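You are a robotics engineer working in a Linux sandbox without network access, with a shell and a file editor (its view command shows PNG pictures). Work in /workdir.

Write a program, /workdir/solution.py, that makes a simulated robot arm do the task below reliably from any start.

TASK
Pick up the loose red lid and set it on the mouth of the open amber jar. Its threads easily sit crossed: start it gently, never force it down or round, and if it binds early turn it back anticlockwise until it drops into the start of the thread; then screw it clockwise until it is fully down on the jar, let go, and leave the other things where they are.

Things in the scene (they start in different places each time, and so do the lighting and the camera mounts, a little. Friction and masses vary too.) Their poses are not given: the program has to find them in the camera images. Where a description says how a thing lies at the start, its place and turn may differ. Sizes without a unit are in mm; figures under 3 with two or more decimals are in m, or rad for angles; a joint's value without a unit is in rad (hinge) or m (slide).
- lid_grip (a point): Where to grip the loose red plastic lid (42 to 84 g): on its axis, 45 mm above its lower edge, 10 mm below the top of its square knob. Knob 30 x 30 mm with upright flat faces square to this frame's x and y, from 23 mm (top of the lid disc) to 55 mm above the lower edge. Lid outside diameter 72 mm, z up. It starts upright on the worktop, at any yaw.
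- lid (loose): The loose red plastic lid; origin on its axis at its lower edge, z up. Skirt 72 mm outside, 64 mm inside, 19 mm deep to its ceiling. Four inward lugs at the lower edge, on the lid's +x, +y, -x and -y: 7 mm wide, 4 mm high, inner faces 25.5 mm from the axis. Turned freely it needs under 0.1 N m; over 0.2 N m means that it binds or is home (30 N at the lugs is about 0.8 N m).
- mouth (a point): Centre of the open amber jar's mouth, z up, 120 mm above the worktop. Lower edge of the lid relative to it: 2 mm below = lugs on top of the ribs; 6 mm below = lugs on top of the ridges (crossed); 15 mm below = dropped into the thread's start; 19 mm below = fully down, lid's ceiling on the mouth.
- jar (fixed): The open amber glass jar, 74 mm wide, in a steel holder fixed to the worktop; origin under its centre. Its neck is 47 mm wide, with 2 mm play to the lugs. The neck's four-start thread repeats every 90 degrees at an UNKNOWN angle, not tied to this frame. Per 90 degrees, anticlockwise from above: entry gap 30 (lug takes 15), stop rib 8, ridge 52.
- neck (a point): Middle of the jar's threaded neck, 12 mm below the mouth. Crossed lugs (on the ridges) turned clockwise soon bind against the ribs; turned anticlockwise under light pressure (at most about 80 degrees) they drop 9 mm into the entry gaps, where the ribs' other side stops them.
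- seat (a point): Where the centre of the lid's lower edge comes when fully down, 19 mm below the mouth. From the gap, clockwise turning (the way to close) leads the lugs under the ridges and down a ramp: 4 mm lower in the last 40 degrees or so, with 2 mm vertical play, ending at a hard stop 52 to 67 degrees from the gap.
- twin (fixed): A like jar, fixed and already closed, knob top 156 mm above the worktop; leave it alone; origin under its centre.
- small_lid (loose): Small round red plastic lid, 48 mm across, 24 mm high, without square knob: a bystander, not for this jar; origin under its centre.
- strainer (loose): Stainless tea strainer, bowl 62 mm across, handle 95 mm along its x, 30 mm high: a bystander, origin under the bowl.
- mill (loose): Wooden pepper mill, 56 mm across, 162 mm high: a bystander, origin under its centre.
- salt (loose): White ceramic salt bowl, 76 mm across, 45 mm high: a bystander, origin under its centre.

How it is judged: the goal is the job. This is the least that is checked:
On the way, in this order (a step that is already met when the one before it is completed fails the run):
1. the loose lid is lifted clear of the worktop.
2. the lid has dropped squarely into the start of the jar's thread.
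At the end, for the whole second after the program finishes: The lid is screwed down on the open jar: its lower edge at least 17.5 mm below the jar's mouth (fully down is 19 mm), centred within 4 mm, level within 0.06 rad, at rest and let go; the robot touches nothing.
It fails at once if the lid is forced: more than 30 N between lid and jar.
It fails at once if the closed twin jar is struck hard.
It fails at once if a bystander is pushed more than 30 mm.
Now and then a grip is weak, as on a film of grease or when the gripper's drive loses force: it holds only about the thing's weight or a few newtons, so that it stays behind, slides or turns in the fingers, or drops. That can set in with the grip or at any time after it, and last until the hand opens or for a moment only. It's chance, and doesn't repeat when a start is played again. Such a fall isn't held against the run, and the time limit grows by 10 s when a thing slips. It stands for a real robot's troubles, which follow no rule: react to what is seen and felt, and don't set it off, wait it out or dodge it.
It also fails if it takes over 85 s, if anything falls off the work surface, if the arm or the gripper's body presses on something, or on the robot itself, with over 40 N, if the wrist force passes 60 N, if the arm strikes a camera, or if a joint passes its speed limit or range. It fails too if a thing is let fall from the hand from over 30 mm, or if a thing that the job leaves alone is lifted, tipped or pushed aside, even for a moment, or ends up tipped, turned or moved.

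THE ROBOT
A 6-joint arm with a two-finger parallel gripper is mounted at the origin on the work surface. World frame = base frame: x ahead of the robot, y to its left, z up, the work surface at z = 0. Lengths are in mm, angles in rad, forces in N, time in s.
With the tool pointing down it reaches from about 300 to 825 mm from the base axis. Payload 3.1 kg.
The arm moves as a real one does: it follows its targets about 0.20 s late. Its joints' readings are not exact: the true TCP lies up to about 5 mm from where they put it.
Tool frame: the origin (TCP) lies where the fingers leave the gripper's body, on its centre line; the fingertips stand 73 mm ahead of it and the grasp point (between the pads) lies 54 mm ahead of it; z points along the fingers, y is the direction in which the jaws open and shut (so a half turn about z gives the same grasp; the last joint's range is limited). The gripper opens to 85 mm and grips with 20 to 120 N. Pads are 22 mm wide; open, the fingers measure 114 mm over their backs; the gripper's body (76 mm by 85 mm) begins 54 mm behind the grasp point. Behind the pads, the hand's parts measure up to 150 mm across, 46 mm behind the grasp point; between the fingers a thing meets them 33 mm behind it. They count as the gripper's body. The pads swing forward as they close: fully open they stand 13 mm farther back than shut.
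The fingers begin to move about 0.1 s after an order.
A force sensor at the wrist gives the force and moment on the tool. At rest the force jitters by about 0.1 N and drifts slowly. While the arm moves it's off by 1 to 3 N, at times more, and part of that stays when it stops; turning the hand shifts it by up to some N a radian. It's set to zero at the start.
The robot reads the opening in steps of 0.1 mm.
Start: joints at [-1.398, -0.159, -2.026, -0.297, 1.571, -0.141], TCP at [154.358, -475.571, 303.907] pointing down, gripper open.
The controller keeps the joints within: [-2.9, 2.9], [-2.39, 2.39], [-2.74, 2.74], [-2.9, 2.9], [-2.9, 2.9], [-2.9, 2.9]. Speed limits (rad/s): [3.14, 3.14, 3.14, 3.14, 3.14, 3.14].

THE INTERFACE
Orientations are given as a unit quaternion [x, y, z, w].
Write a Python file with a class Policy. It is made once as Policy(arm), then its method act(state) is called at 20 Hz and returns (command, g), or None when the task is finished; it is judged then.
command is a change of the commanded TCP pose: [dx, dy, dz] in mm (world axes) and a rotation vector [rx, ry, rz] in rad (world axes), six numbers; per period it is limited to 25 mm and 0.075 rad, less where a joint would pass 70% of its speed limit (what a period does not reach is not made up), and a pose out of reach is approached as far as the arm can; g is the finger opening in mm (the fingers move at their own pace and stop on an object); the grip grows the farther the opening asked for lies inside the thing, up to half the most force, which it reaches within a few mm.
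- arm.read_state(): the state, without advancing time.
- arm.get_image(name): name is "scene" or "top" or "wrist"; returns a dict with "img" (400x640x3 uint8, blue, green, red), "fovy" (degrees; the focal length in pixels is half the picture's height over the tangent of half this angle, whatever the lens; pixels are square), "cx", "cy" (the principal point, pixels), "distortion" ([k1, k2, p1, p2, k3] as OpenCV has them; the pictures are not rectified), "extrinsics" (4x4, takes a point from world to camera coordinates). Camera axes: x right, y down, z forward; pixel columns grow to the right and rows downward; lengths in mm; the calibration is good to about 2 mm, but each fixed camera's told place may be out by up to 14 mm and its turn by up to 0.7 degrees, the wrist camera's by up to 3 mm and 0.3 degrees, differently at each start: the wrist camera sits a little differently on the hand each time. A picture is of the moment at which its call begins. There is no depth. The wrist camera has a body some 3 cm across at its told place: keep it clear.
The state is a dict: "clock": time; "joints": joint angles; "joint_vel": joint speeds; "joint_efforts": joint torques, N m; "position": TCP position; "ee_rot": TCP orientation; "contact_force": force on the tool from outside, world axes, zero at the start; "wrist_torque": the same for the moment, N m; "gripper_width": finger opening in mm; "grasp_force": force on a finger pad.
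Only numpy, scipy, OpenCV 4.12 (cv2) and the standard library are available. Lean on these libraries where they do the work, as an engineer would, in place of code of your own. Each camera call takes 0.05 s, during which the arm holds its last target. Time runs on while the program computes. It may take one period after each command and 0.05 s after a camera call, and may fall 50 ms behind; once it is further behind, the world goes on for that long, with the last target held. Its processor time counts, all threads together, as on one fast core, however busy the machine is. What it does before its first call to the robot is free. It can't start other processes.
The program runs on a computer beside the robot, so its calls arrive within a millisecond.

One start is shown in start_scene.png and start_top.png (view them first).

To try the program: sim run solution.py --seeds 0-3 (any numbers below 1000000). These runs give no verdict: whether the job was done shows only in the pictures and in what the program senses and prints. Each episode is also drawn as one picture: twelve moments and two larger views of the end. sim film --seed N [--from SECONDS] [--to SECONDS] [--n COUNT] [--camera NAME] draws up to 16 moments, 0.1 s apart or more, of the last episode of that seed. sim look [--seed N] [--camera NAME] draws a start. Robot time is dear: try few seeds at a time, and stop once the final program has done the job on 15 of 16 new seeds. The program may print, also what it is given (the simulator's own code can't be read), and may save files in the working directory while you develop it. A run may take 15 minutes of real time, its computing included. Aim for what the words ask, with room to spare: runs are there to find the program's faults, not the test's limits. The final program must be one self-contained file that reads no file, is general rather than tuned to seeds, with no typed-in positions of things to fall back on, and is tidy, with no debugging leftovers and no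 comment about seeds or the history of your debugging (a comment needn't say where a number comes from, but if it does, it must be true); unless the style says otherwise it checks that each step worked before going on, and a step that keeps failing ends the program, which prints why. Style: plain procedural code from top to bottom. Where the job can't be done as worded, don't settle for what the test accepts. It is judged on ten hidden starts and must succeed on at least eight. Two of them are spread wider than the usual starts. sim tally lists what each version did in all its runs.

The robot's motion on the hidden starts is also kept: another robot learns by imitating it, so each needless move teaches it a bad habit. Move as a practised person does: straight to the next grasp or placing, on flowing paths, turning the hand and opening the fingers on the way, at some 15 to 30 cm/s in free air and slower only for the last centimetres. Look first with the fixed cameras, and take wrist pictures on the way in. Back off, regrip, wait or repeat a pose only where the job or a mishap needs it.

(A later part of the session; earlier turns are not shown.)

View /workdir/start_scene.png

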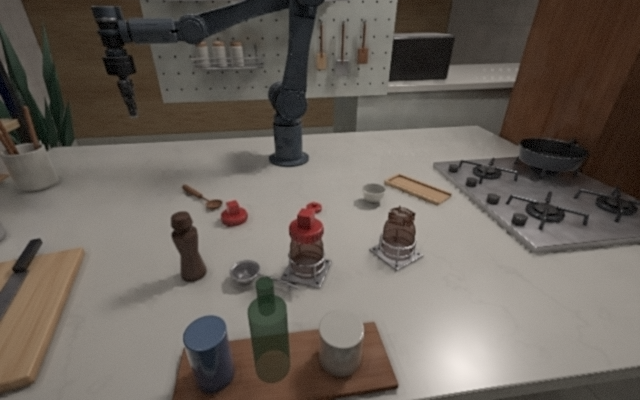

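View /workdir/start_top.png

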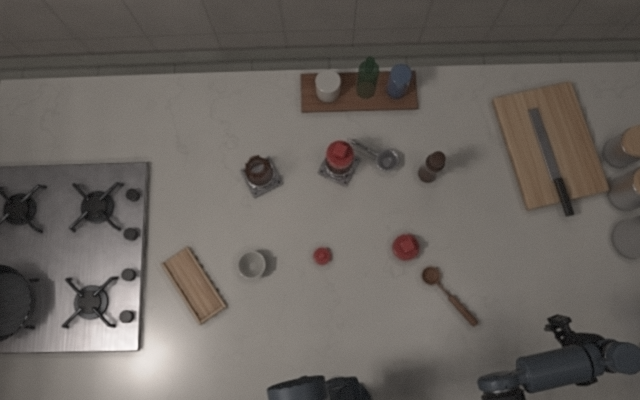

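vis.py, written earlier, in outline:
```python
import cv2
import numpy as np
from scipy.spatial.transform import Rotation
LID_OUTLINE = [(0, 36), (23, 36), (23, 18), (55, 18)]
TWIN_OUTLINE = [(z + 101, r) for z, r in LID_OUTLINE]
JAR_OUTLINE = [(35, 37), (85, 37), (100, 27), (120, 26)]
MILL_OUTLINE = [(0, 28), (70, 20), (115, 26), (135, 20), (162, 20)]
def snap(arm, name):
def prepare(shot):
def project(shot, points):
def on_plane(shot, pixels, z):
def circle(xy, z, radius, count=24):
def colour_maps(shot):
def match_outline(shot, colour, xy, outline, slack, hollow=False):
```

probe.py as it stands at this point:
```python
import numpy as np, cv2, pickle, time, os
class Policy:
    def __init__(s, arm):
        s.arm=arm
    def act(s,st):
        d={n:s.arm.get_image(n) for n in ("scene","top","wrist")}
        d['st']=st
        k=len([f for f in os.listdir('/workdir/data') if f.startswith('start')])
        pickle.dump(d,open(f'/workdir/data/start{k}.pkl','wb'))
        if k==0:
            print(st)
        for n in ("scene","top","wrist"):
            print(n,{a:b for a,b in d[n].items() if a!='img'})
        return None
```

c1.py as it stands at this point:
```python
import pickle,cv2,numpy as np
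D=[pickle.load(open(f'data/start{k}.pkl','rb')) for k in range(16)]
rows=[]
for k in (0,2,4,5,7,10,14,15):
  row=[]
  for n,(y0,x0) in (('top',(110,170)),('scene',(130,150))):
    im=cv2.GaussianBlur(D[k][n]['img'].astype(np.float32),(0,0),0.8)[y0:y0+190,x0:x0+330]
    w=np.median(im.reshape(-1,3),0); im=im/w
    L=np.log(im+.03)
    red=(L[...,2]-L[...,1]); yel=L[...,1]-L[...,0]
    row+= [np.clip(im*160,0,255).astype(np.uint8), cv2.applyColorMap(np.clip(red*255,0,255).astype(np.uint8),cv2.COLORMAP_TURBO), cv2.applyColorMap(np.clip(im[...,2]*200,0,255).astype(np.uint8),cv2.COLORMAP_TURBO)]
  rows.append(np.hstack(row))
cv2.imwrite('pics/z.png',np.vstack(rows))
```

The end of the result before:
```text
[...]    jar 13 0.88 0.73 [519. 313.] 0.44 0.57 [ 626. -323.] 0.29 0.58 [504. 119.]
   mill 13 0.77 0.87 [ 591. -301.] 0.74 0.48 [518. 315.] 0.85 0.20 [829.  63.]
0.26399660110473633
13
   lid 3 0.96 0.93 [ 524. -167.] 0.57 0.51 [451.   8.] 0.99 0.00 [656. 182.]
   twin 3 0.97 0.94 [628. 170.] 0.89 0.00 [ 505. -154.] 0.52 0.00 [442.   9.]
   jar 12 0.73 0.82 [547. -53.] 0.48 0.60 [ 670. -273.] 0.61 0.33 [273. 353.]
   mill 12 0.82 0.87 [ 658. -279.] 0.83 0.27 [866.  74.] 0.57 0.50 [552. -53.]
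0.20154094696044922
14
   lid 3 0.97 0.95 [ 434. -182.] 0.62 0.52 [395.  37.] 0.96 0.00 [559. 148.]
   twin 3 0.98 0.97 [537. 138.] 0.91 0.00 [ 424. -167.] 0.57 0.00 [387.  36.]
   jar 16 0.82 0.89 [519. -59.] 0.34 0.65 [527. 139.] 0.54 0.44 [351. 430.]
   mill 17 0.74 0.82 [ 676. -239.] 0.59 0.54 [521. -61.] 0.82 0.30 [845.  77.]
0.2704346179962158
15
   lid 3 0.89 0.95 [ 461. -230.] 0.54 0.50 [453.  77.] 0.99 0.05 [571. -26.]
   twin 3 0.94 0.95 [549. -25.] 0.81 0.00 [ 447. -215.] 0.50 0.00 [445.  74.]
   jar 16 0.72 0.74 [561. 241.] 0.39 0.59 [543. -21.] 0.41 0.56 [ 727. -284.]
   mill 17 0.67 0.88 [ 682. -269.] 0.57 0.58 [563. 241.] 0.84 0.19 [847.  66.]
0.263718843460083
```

```bash
cd /workdir; cat > mk.py <<'E'
import sys
open(sys.argv[2],'w').write(open('vis.py').read()+open(sys.argv[1]).read())
E
cat > p2.py <<'E'
import pickle,os
def down(yaw): return Rotation.from_euler('z',yaw)*Rotation.from_euler('x',np.pi)
class Policy:
    def __init__(s,arm):
        s.arm=arm; s.g=s.run(); s.log=[]; s.shots=[]
    def act(s,st):
        s.st=st
        try:
            c=next(s.g); s.log.append((st,s.p.copy(),s.R.as_quat())); return c
        except StopIteration:
            k=len([f for f in os.listdir('/workdir/data') if f.startswith('p2_')])
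            pickle.dump((s.log,s.shots,s.info),open(f'/workdir/data/p2_{k}.pkl','wb'))
    def move(s,p,yaw,T,g,pics=(),hold=0):
        p0=s.p.copy();R0=s.R;rv=(down(yaw)*R0.inv()).as_rotvec();n=int(T*20)
        for i in range(1,n+1+hold):
            u=min(i/n,1);u=u*u*(3-2*u)
            q=p0+(p-p0)*u;R=Rotation.from_rotvec(rv*u)*R0
            c=np.r_[q-s.p,(R*s.R.inv()).as_rotvec()];s.p=q;s.R=R
            yield c,g
            if i in pics:
                sh=s.arm.get_image('wrist');sh['st0']=s.st;sh['st1']=s.arm.read_state();s.shots.append(sh)
    def run(s):
        top,side=snap(s.arm,'top'),snap(s.arm,'scene')
        top.update(colour_maps(top));side.update(colour_maps(side))
        lid=max(candidates(top,side,'red',LID_OUTLINE),key=lambda f:2*f[0]+f[1])[2]
        jar=max(candidates(top,side,'brown',JAR_OUTLINE,1),key=lambda f:2*f[0]+f[1])[2]
        s.info=lid,jar
        s.p=s.st['position'].copy();s.R=Rotation.from_quat(s.st['ee_rot'])
        yield from s.move(np.r_[lid-[20,20],250],0.,2.2,55,(30,38,44,58),14)
        yield from s.move(np.r_[lid-[10,0],170],0.,0.8,55,(10,26),10)
        yield from s.move(np.r_[lid,290],0.5,0.8,30)
        d=(jar-lid)/np.linalg.norm(jar-lid)
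        yield from s.move(np.r_[jar-[60,60],250],0.9,1.5,30,(24,42),12)
        yield from s.move(np.r_[jar-[20,20],245],0.9,0.6,30,(22,),10)
E
python3 mk.py p2.py probe.py; sim run probe.py --seeds 0-3
cat > v.py <<'E'
import pickle,cv2,numpy as np
from scipy.spatial.transform import Rotation as R
np.set_printoptions(precision=2,suppress=True,linewidth=200)
log,shots,info=pickle.load(open('data/p2_0.pkl','rb'))
for st,p,q in log[::3]:
  print('%.2f'%st['clock'],p,st['position']-p,1000*(R.from_quat(st['ee_rot'])*R.from_quat(q).inv()).as_rotvec(),st['contact_force'],st['wrist_torque'],'%.1f'%st['gripper_width'])
rows=[]
for k in range(4):
  log,shots,info=pickle.load(open(f'data/p2_{k}.pkl','rb'))
  rows.append(np.hstack([shots[i]['img'] for i in (1,5,7)]))
cv2.imwrite('pics/z.png',np.vstack(rows))
E
python3 v.py
```

View /workdir/pics/z.png

```text
seed 0: ran (10.05 s)
  peaks (forces smoothed over 0.04 s; joint_speed as a share of its limit): {'wrist_N': 2.99, 'joint_speed': 0.27}
seed 1: ran (10.11 s, 0.06 s of it while the program computed)
  peaks (forces smoothed over 0.04 s; joint_speed as a share of its limit): {'wrist_N': 2.42, 'joint_speed': 0.27}
seed 2: ran (10.05 s)
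  peaks (forces smoothed over 0.04 s; joint_speed as a share of its limit): {'wrist_N': 3.69, 'joint_speed': 0.29}
seed 3: ran (10.05 s)
  peaks (forces smoothed over 0.04 s; joint_speed as a share of its limit): {'wrist_N': 1.93, 'joint_speed': 0.26}
seed 0 drawn, picture: /workdir/pics/film_20_0.png
seed 1 drawn, picture: /workdir/pics/film_20_1.png
seed 2 drawn, picture: /workdir/pics/film_20_2.png
seed 3 drawn, picture: /workdir/pics/film_20_3.png
4 run
0.00 [ 154.85 -472.13  298.57] [-0.53 -0.4   0.07] [ 0.02  0.01 -1.92] [0. 0. 0.] [-0. -0.  0.] 85.4
0.25 [ 162.4  -466.39  297.51] [-8.1  -6.11  1.35] [ -0.13   0.13 -29.32] [-0.09 -0.09 -0.13] [-0.01  0.   -0.  ] 79.8
0.40 [ 177.86 -454.63  295.34] [-22.04 -17.5    6.42] [ -7.39  -0.54 -76.91] [-1.1  -0.64  0.62] [-0.03  0.03  0.01] 59.0
0.55 [ 199.92 -437.85  292.25] [-32.2  -26.31   9.25] [ -12.22    3.47 -112.85] [-0.91  0.08 -0.91] [-0.01  0.04  0.  ] 55.0
0.70 [ 227.25 -417.06  288.41] [-40.15 -33.23  10.71] [ -13.08    2.52 -143.7 ] [-1.85 -0.19  0.01] [-0.    0.05  0.  ] 55.0
0.85 [ 258.54 -393.26  284.02] [-46.92 -38.85  11.8 ] [ -12.79    0.9  -169.57] [-1.61 -0.99  0.06] [0.   0.06 0.01] 55.0
1.00 [ 292.47 -367.45  279.26] [-51.91 -43.03  12.6 ] [ -12.51   -0.68 -188.39] [-2.19  0.05 -0.72] [0.01 0.09 0.  ] 55.0
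1.15 [ 327.72 -340.64  274.32] [-54.9  -45.64  13.1 ] [ -12.03   -2.4  -199.7 ] [-2.55 -0.14 -0.14] [-0.01  0.11  0.  ] 55.0
1.30 [ 362.97 -313.83  269.38] [-55.93 -46.48  15.87] [ -15.81   -7.6  -203.33] [-4.78 -0.63  0.06] [0.   0.13 0.01] 55.0
1.45 [ 396.9  -288.03  264.62] [-55.21 -45.4   15.5 ] [ -14.39   -9.35 -199.39] [-4.48 -1.85  0.12] [-0.01  0.15  0.02] 55.0
1.60 [ 428.2  -264.23  260.23] [-53.77 -41.28  10.6 ] [  -7.03   -4.41 -187.79] [-5.24 -0.17 -0.3 ] [-0.01  0.2   0.02] 55.0
1.80 [ 455.53 -243.44  256.4 ] [-40.88 -28.85   9.43] [  -3.95   -8.2  -140.68] [-6.47 -0.5  -0.44] [-0.01  0.19  0.03] 55.0
1.95 [ 477.59 -226.66  253.3 ] [-38.03 -26.73   9.04] [  -3.89   -8.31 -128.79] [-5.17 -2.12 -0.6 ] [-0.05  0.21  0.04] 55.0
2.15 [ 493.05 -214.9   251.13] [-23.06 -14.26   6.89] [ -1.49  -9.92 -73.61] [-7.05 -1.68 -0.81] [-0.07  0.24  0.05] 55.0
2.30 [ 500.6  -209.16  250.07] [-15.56 -11.     7.  ] [ -0.9  -13.62 -51.41] [-6.86 -2.41  0.29] [-0.09  0.24  0.05] 55.0
2.50 [ 501.13 -208.76  250.  ] [-3.68 -4.42  5.45] [ -2.06 -14.06 -12.09] [-7.04 -3.17 -0.44] [-0.09  0.24  0.06] 55.0
2.65 [ 501.13 -208.76  250.  ] [-0.96 -3.28  5.16] [ -3.38 -13.88  -3.15] [-6.89 -3.29 -0.26] [-0.1   0.25  0.05] 55.0
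2.80 [ 501.13 -208.76  250.  ] [-0.27 -3.17  5.2 ] [ -4.09 -13.92  -1.05] [-7.04 -3.32 -0.37] [-0.1   0.25  0.07] 55.0
2.95 [ 501.13 -208.76  250.  ] [-0.09 -3.14  5.23] [ -4.41 -13.87  -0.52] [-7.12 -3.32 -0.28] [-0.12  0.26  0.06] 55.0
3.10 [ 501.13 -208.76  250.  ] [-0.02 -3.1   5.25] [ -4.58 -13.84  -0.28] [-7.06 -3.23 -0.28] [-0.11  0.26  0.05] 55.0
3.30 [ 502.05 -206.91  242.62] [-0.84 -4.91 12.64] [ -4.81 -14.    -0.09] [-7.15 -3.37 -0.33] [-0.1   0.26  0.06] 55.0
3.45 [ 504.29 -202.43  224.69] [-0.88 -9.42 29.98] [ -8.14 -19.59   1.94] [-7.27 -3.43  0.37] [-0.11  0.26  0.06] 55.0
3.60 [ 507.06 -196.89  202.54] [ -2.11 -11.8   39.18] [ -7.49 -18.73   2.51] [-7.67 -3.22 -0.94] [-0.11  0.27  0.06] 55.0
3.80 [ 509.57 -191.88  182.5 ] [ -1.64 -10.3   32.88] [ -5.8  -16.34   2.78] [-6.77 -3.39 -0.55] [-0.08  0.26  0.06] 55.0
3.95 [ 511.02 -188.98  170.9 ] [-0.84 -9.27 28.76] [ -6.34 -17.54   2.72] [-7.03 -3.02 -0.4 ] [-0.1   0.25  0.05] 55.0
4.10 [ 511.13 -188.76  170.  ] [ 0.39 -5.74 14.98] [ -5.39 -16.12   2.12] [-6.8  -3.53 -0.44] [-0.1   0.25  0.05] 55.0
4.25 [ 511.13 -188.76  170.  ] [ 0.46 -3.92  8.1 ] [ -5.41 -14.84   1.12] [-6.92 -3.49 -0.11] [-0.11  0.25  0.06] 55.0
4.40 [ 511.13 -188.76  170.  ] [ 0.37 -3.4   6.34] [ -5.4  -14.82   0.48] [-7.25 -3.24 -0.22] [-0.1   0.26  0.05] 55.0
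4.55 [ 511.24 -188.76  171.35] [ 0.11 -3.21  4.41] [ -5.16 -14.49  -5.44] [-6.96 -3.19 -0.16] [-0.1   0.26  0.05] 55.0
4.75 [ 512.69 -188.76  188.75] [ -1.39  -3.12 -13.16] [ -4.56 -14.5  -77.97] [-7.05 -3.47  0.02] [-0.11  0.25  0.05] 49.1
4.90 [ 515.2  -188.76  218.81] [ -5.98  -1.76 -40.38] [   1.47   -2.16 -160.86] [-7.14 -3.78 -1.22] [-0.1   0.28  0.06] 30.2
5.05 [ 517.97 -188.76  252.03] [ -6.07  -2.41 -50.73] [   0.98   -3.46 -205.77] [-7.5  -4.44 -0.96] [-0.13  0.26  0.07] 30.0
5.20 [ 520.21 -188.76  278.93] [ -5.11  -3.04 -47.34] [   0.64   -4.22 -193.43] [-7.46 -5.99 -0.98] [-0.17  0.27  0.08] 30.0
5.35 [ 521.13 -188.76  290.  ] [ -3.12  -3.29 -28.79] [   1.45   -5.7  -119.29] [-7.58 -5.7   0.77] [-0.2   0.26  0.08] 30.0
5.50 [ 520.7  -179.25  288.88] [ -1.09 -12.72  -8.03] [  1.7   -6.95 -51.84] [-8.26 -6.72  0.57] [-0.22  0.27  0.09] 30.0
5.65 [ 519.53 -153.44  285.84] [ -0.32 -35.38   2.12] [  3.49  -7.6  -50.99] [-8.32 -6.48 -0.18] [-0.22  0.3   0.08] 30.0
5.80 [ 517.81 -115.42  281.36] [  2.32 -58.65  12.83] [ -4.2  -15.16 -67.38] [-6.89 -6.76  1.1 ] [-0.22  0.25  0.08] 30.0
5.95 [515.71 -69.24 275.92] [  2.87 -72.15  13.24] [ -0.28  -9.4  -79.45] [-6.8  -7.41  0.52] [-0.26  0.28  0.08] 30.0
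6.10 [513.44 -18.99 270.  ] [  4.05 -81.23  14.83] [  0.21 -10.3  -89.55] [-7.38 -7.11  0.45] [-0.25  0.28  0.08] 30.0
6.25 [511.16  31.26 264.08] [  4.76 -84.14  15.31] [  1.05 -10.68 -92.81] [-8.59 -8.29  0.24] [-0.27  0.27  0.09] 30.0
6.40 [509.07  77.44 258.64] [  4.96 -80.67  14.95] [  2.02 -10.93 -88.54] [-7.94 -7.83 -0.85] [-0.26  0.27  0.09] 30.0
6.55 [507.34 115.47 254.16] [  4.52 -70.52  16.77] [  2.9  -16.99 -76.21] [-8.64 -9.33  0.05] [-0.27  0.27  0.1 ] 30.0
6.75 [506.17 141.27 251.12] [  1.18 -39.63  13.35] [  9.19 -15.43 -36.53] [-7.32 -9.2   0.11] [-0.33  0.25  0.09] 30.0
6.90 [505.74 150.78 250.  ] [ -1.51 -25.61   8.03] [  9.07  -8.81 -21.71] [-8.08 -8.96  0.61] [-0.3   0.28  0.11] 30.0
7.05 [505.74 150.78 250.  ] [-1.97 -7.69  6.08] [11.16 -9.96 -1.84] [-7.01 -9.68  0.21] [-0.34  0.24  0.12] 30.0
7.20 [505.74 150.78 250.  ] [-1.06 -3.47  5.38] [  9.79 -10.91   1.17] [-7.37 -8.82 -0.17] [-0.29  0.26  0.1 ] 30.0
7.35 [505.74 150.78 250.  ] [-0.4  -3.09  5.19] [  8.82 -11.48   0.44] [-7.18 -9.04 -0.07] [-0.31  0.27  0.1 ] 30.0
7.50 [505.74 150.78 250.  ] [-0.11 -3.13  5.18] [  8.34 -11.81  -0.05] [-7.27 -9.18 -0.17] [-0.31  0.26  0.1 ] 30.0
7.70 [511.99 157.03 249.22] [-6.13 -9.38  5.99] [  8.07 -12.08  -0.41] [-7.43 -9.03 -0.25] [-0.32  0.28  0.11] 30.0
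7.85 [525.74 170.78 247.5 ] [-16.55 -19.89   7.43] [  7.93 -12.35  -0.58] [-7.44 -9.3   0.08] [-0.34  0.29  0.09] 30.0
8.00 [539.49 184.53 245.78] [-20.48 -23.83   7.99] [  7.93 -12.24  -0.27] [-8.03 -9.41 -0.11] [-0.31  0.28  0.1 ] 30.0
8.15 [545.74 190.78 245.  ] [-13.92 -17.21   7.  ] [  7.92 -11.82   0.09] [-7.9  -9.39 -0.26] [-0.3   0.26  0.1 ] 30.0
8.30 [545.74 190.78 245.  ] [-4.47 -7.53  5.58] [  7.86 -11.6    0.34] [-6.81 -8.96 -0.17] [-0.28  0.25  0.11] 30.0
8.45 [545.74 190.78 245.  ] [-1.09 -4.11  5.25] [  7.82 -11.97   0.1 ] [-7.53 -8.98 -0.02] [-0.3   0.26  0.12] 30.0
8.60 [545.74 190.78 245.  ] [-0.21 -3.31  5.34] [  7.86 -12.38  -0.1 ] [-7.32 -9.11 -0.22] [-0.32  0.26  0.1 ] 30.0
```

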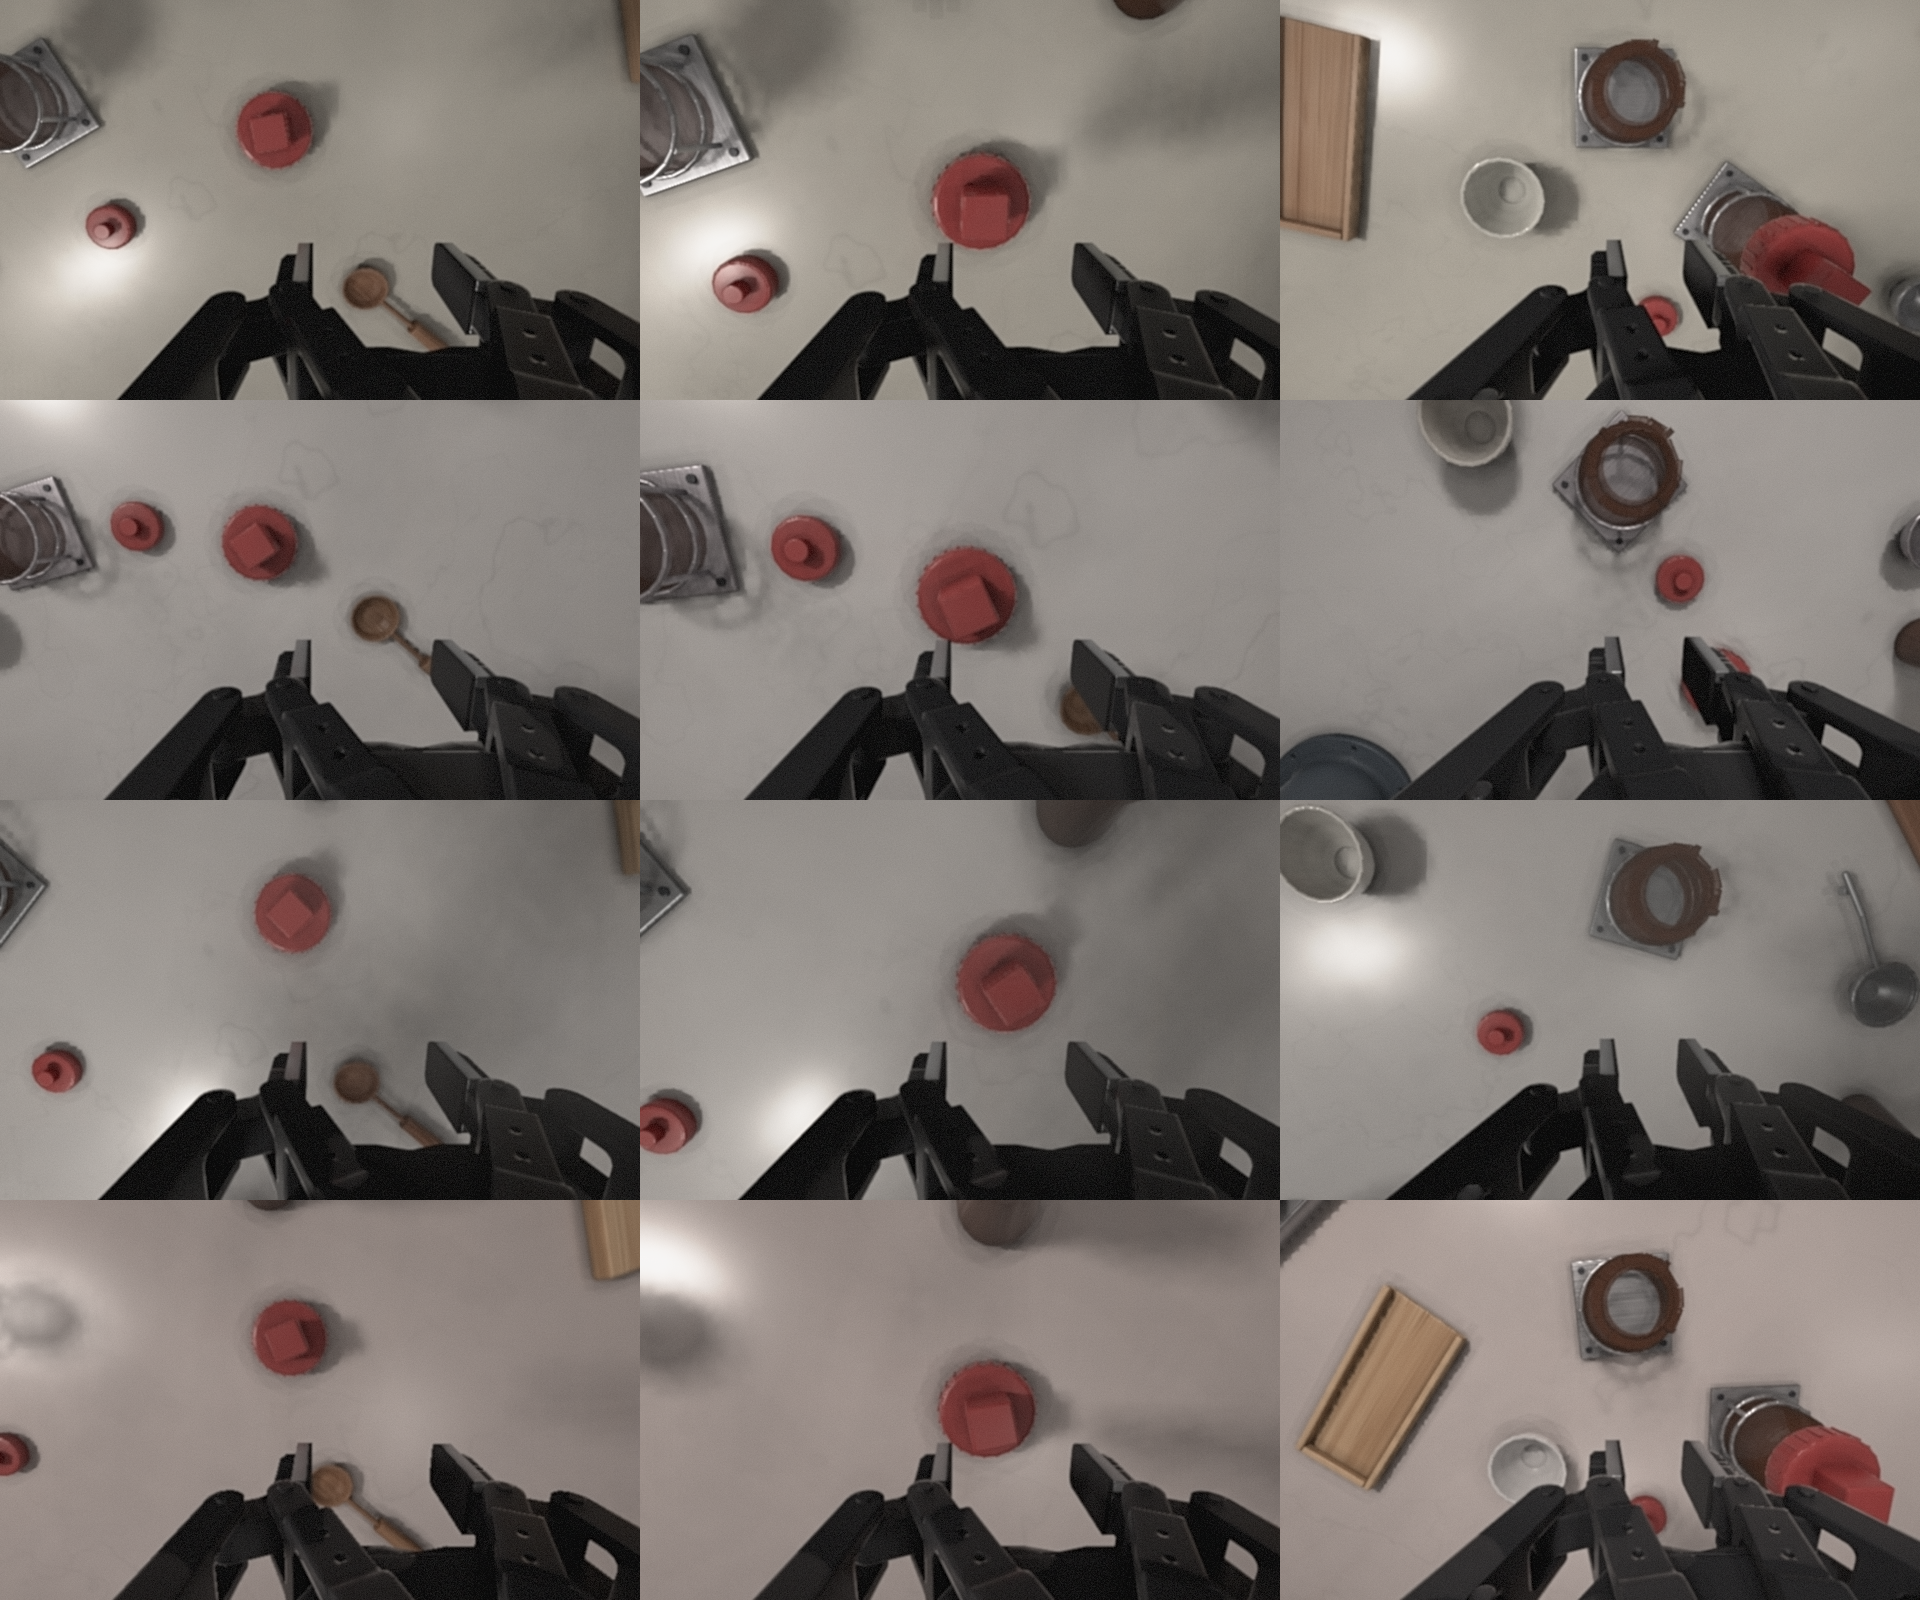

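```bash
cd /workdir; cat > v.py <<'E'
import pickle
from vis import *
rows=[]
for k in range(4):
  log,shots,info=pickle.load(open(f'data/p2_{k}.pkl','rb'))
  row=[]
  for i,(xy,z) in ((2,(info[0],30)),(6,(info[1],110)),(7,(info[1],110)),(8,(info[1],110))):
    s=prepare(shots[i]);c=project(s,np.r_[xy,z])
    im=cv2.getRectSubPix(s['img'],(160,160),tuple(c))
    row.append(cv2.resize(np.clip(im*1.6,0,255).astype(np.uint8),None,fx=3,fy=3,interpolation=cv2.INTER_CUBIC))
  rows.append(np.hstack(row))
cv2.imwrite('pics/z.png',np.vstack(rows))
np.set_printoptions(precision=2,suppress=True,linewidth=200)
for s in shots:
  o=[]
  for st in (s['st0'],s['st1']):
    T=np.eye(4);T[:3,:3]=Rotation.from_quat(st['ee_rot']).as_matrix();T[:3,3]=st['position']
    o.append((np.linalg.inv(T)@np.linalg.inv(s['extrinsics']))[:3,3])
  print(o)
for k in range(4):
  log,shots,info=pickle.load(open(f'data/p2_{k}.pkl','rb'))
  print([ (log[i][0]['contact_force'],log[i][0]['wrist_torque']) for i in (56,82,-14,-1)], log[-1][0]['position']-log[-1][1])
E
python3 v.py
```

View /workdir/pics/z.png

```text
[array([ 65.91, -24.87, -68.01]), array([ 59.86, -11.54, -69.31])]
[array([ 65.91, -24.87, -68.02]), array([ 60.03, -17.28, -69.14])]
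[array([ 65.91, -24.88, -68.01]), array([ 63.53, -22.93, -68.44])]
[array([ 65.91, -24.87, -68.01]), array([ 65.9 , -24.86, -68.02])]
[array([ 65.91, -24.87, -68.  ]), array([ 65.13, -23.14, -74.91])]
[array([ 65.91, -24.87, -68.01]), array([ 65.94, -24.84, -68.12])]
[array([ 65.91, -24.88, -68.01]), array([ 51.87,  -7.72, -69.99])]
[array([ 65.91, -24.88, -68.01]), array([ 65.87, -24.91, -68.01])]
[array([ 65.91, -24.87, -68.01]), array([ 65.88, -24.87, -68.08])]
[(array([-7.1 , -3.36, -0.28]), array([-0.11,  0.26,  0.05])), (array([-6.99, -3.2 , -0.33]), array([-0.11,  0.26,  0.05])), (array([-8.03, -9.41, -0.11]), array([-0.31,  0.28,  0.1 ])), (array([-7.36, -9.27, -0.3 ]), array([-0.3 ,  0.27,  0.1 ]))] [-0.11 -3.22  5.35]
[(array([-1.71,  0.03, -0.19]), array([ 0.02,  0.04, -0.  ])), (array([-1.79,  0.06,  0.07]), array([ 0.02,  0.03, -0.  ])), (array([-2.72, -1.21,  0.23]), array([-0.02,  0.05, -0.  ])), (array([-2.32, -0.76, -0.22]), array([-0.02,  0.04,  0.  ]))] [-0.31 -3.16  5.16]
[(array([1.27, 5.04, 0.06]), array([0.04, 0.01, 0.08])), (array([1.42, 5.  , 0.18]), array([0.04, 0.01, 0.08])), (array([-2.  ,  8.42,  0.28]), array([0.03, 0.02, 0.12])), (array([-1.43,  7.68,  0.07]), array([0.04, 0.03, 0.11]))] [-0.33 -2.02  5.28]
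[(array([-0.42,  1.67,  0.11]), array([ 0.  ,  0.  , -0.01])), (array([-0.21,  1.91,  0.23]), array([-0.01,  0.02, -0.02])), (array([-1.97,  2.07,  0.67]), array([-0.02,  0.01,  0.  ])), (array([-1.64,  2.04,  0.02]), array([-0.02,  0.  ,  0.  ]))] [ 0.08 -3.15  5.63]
```

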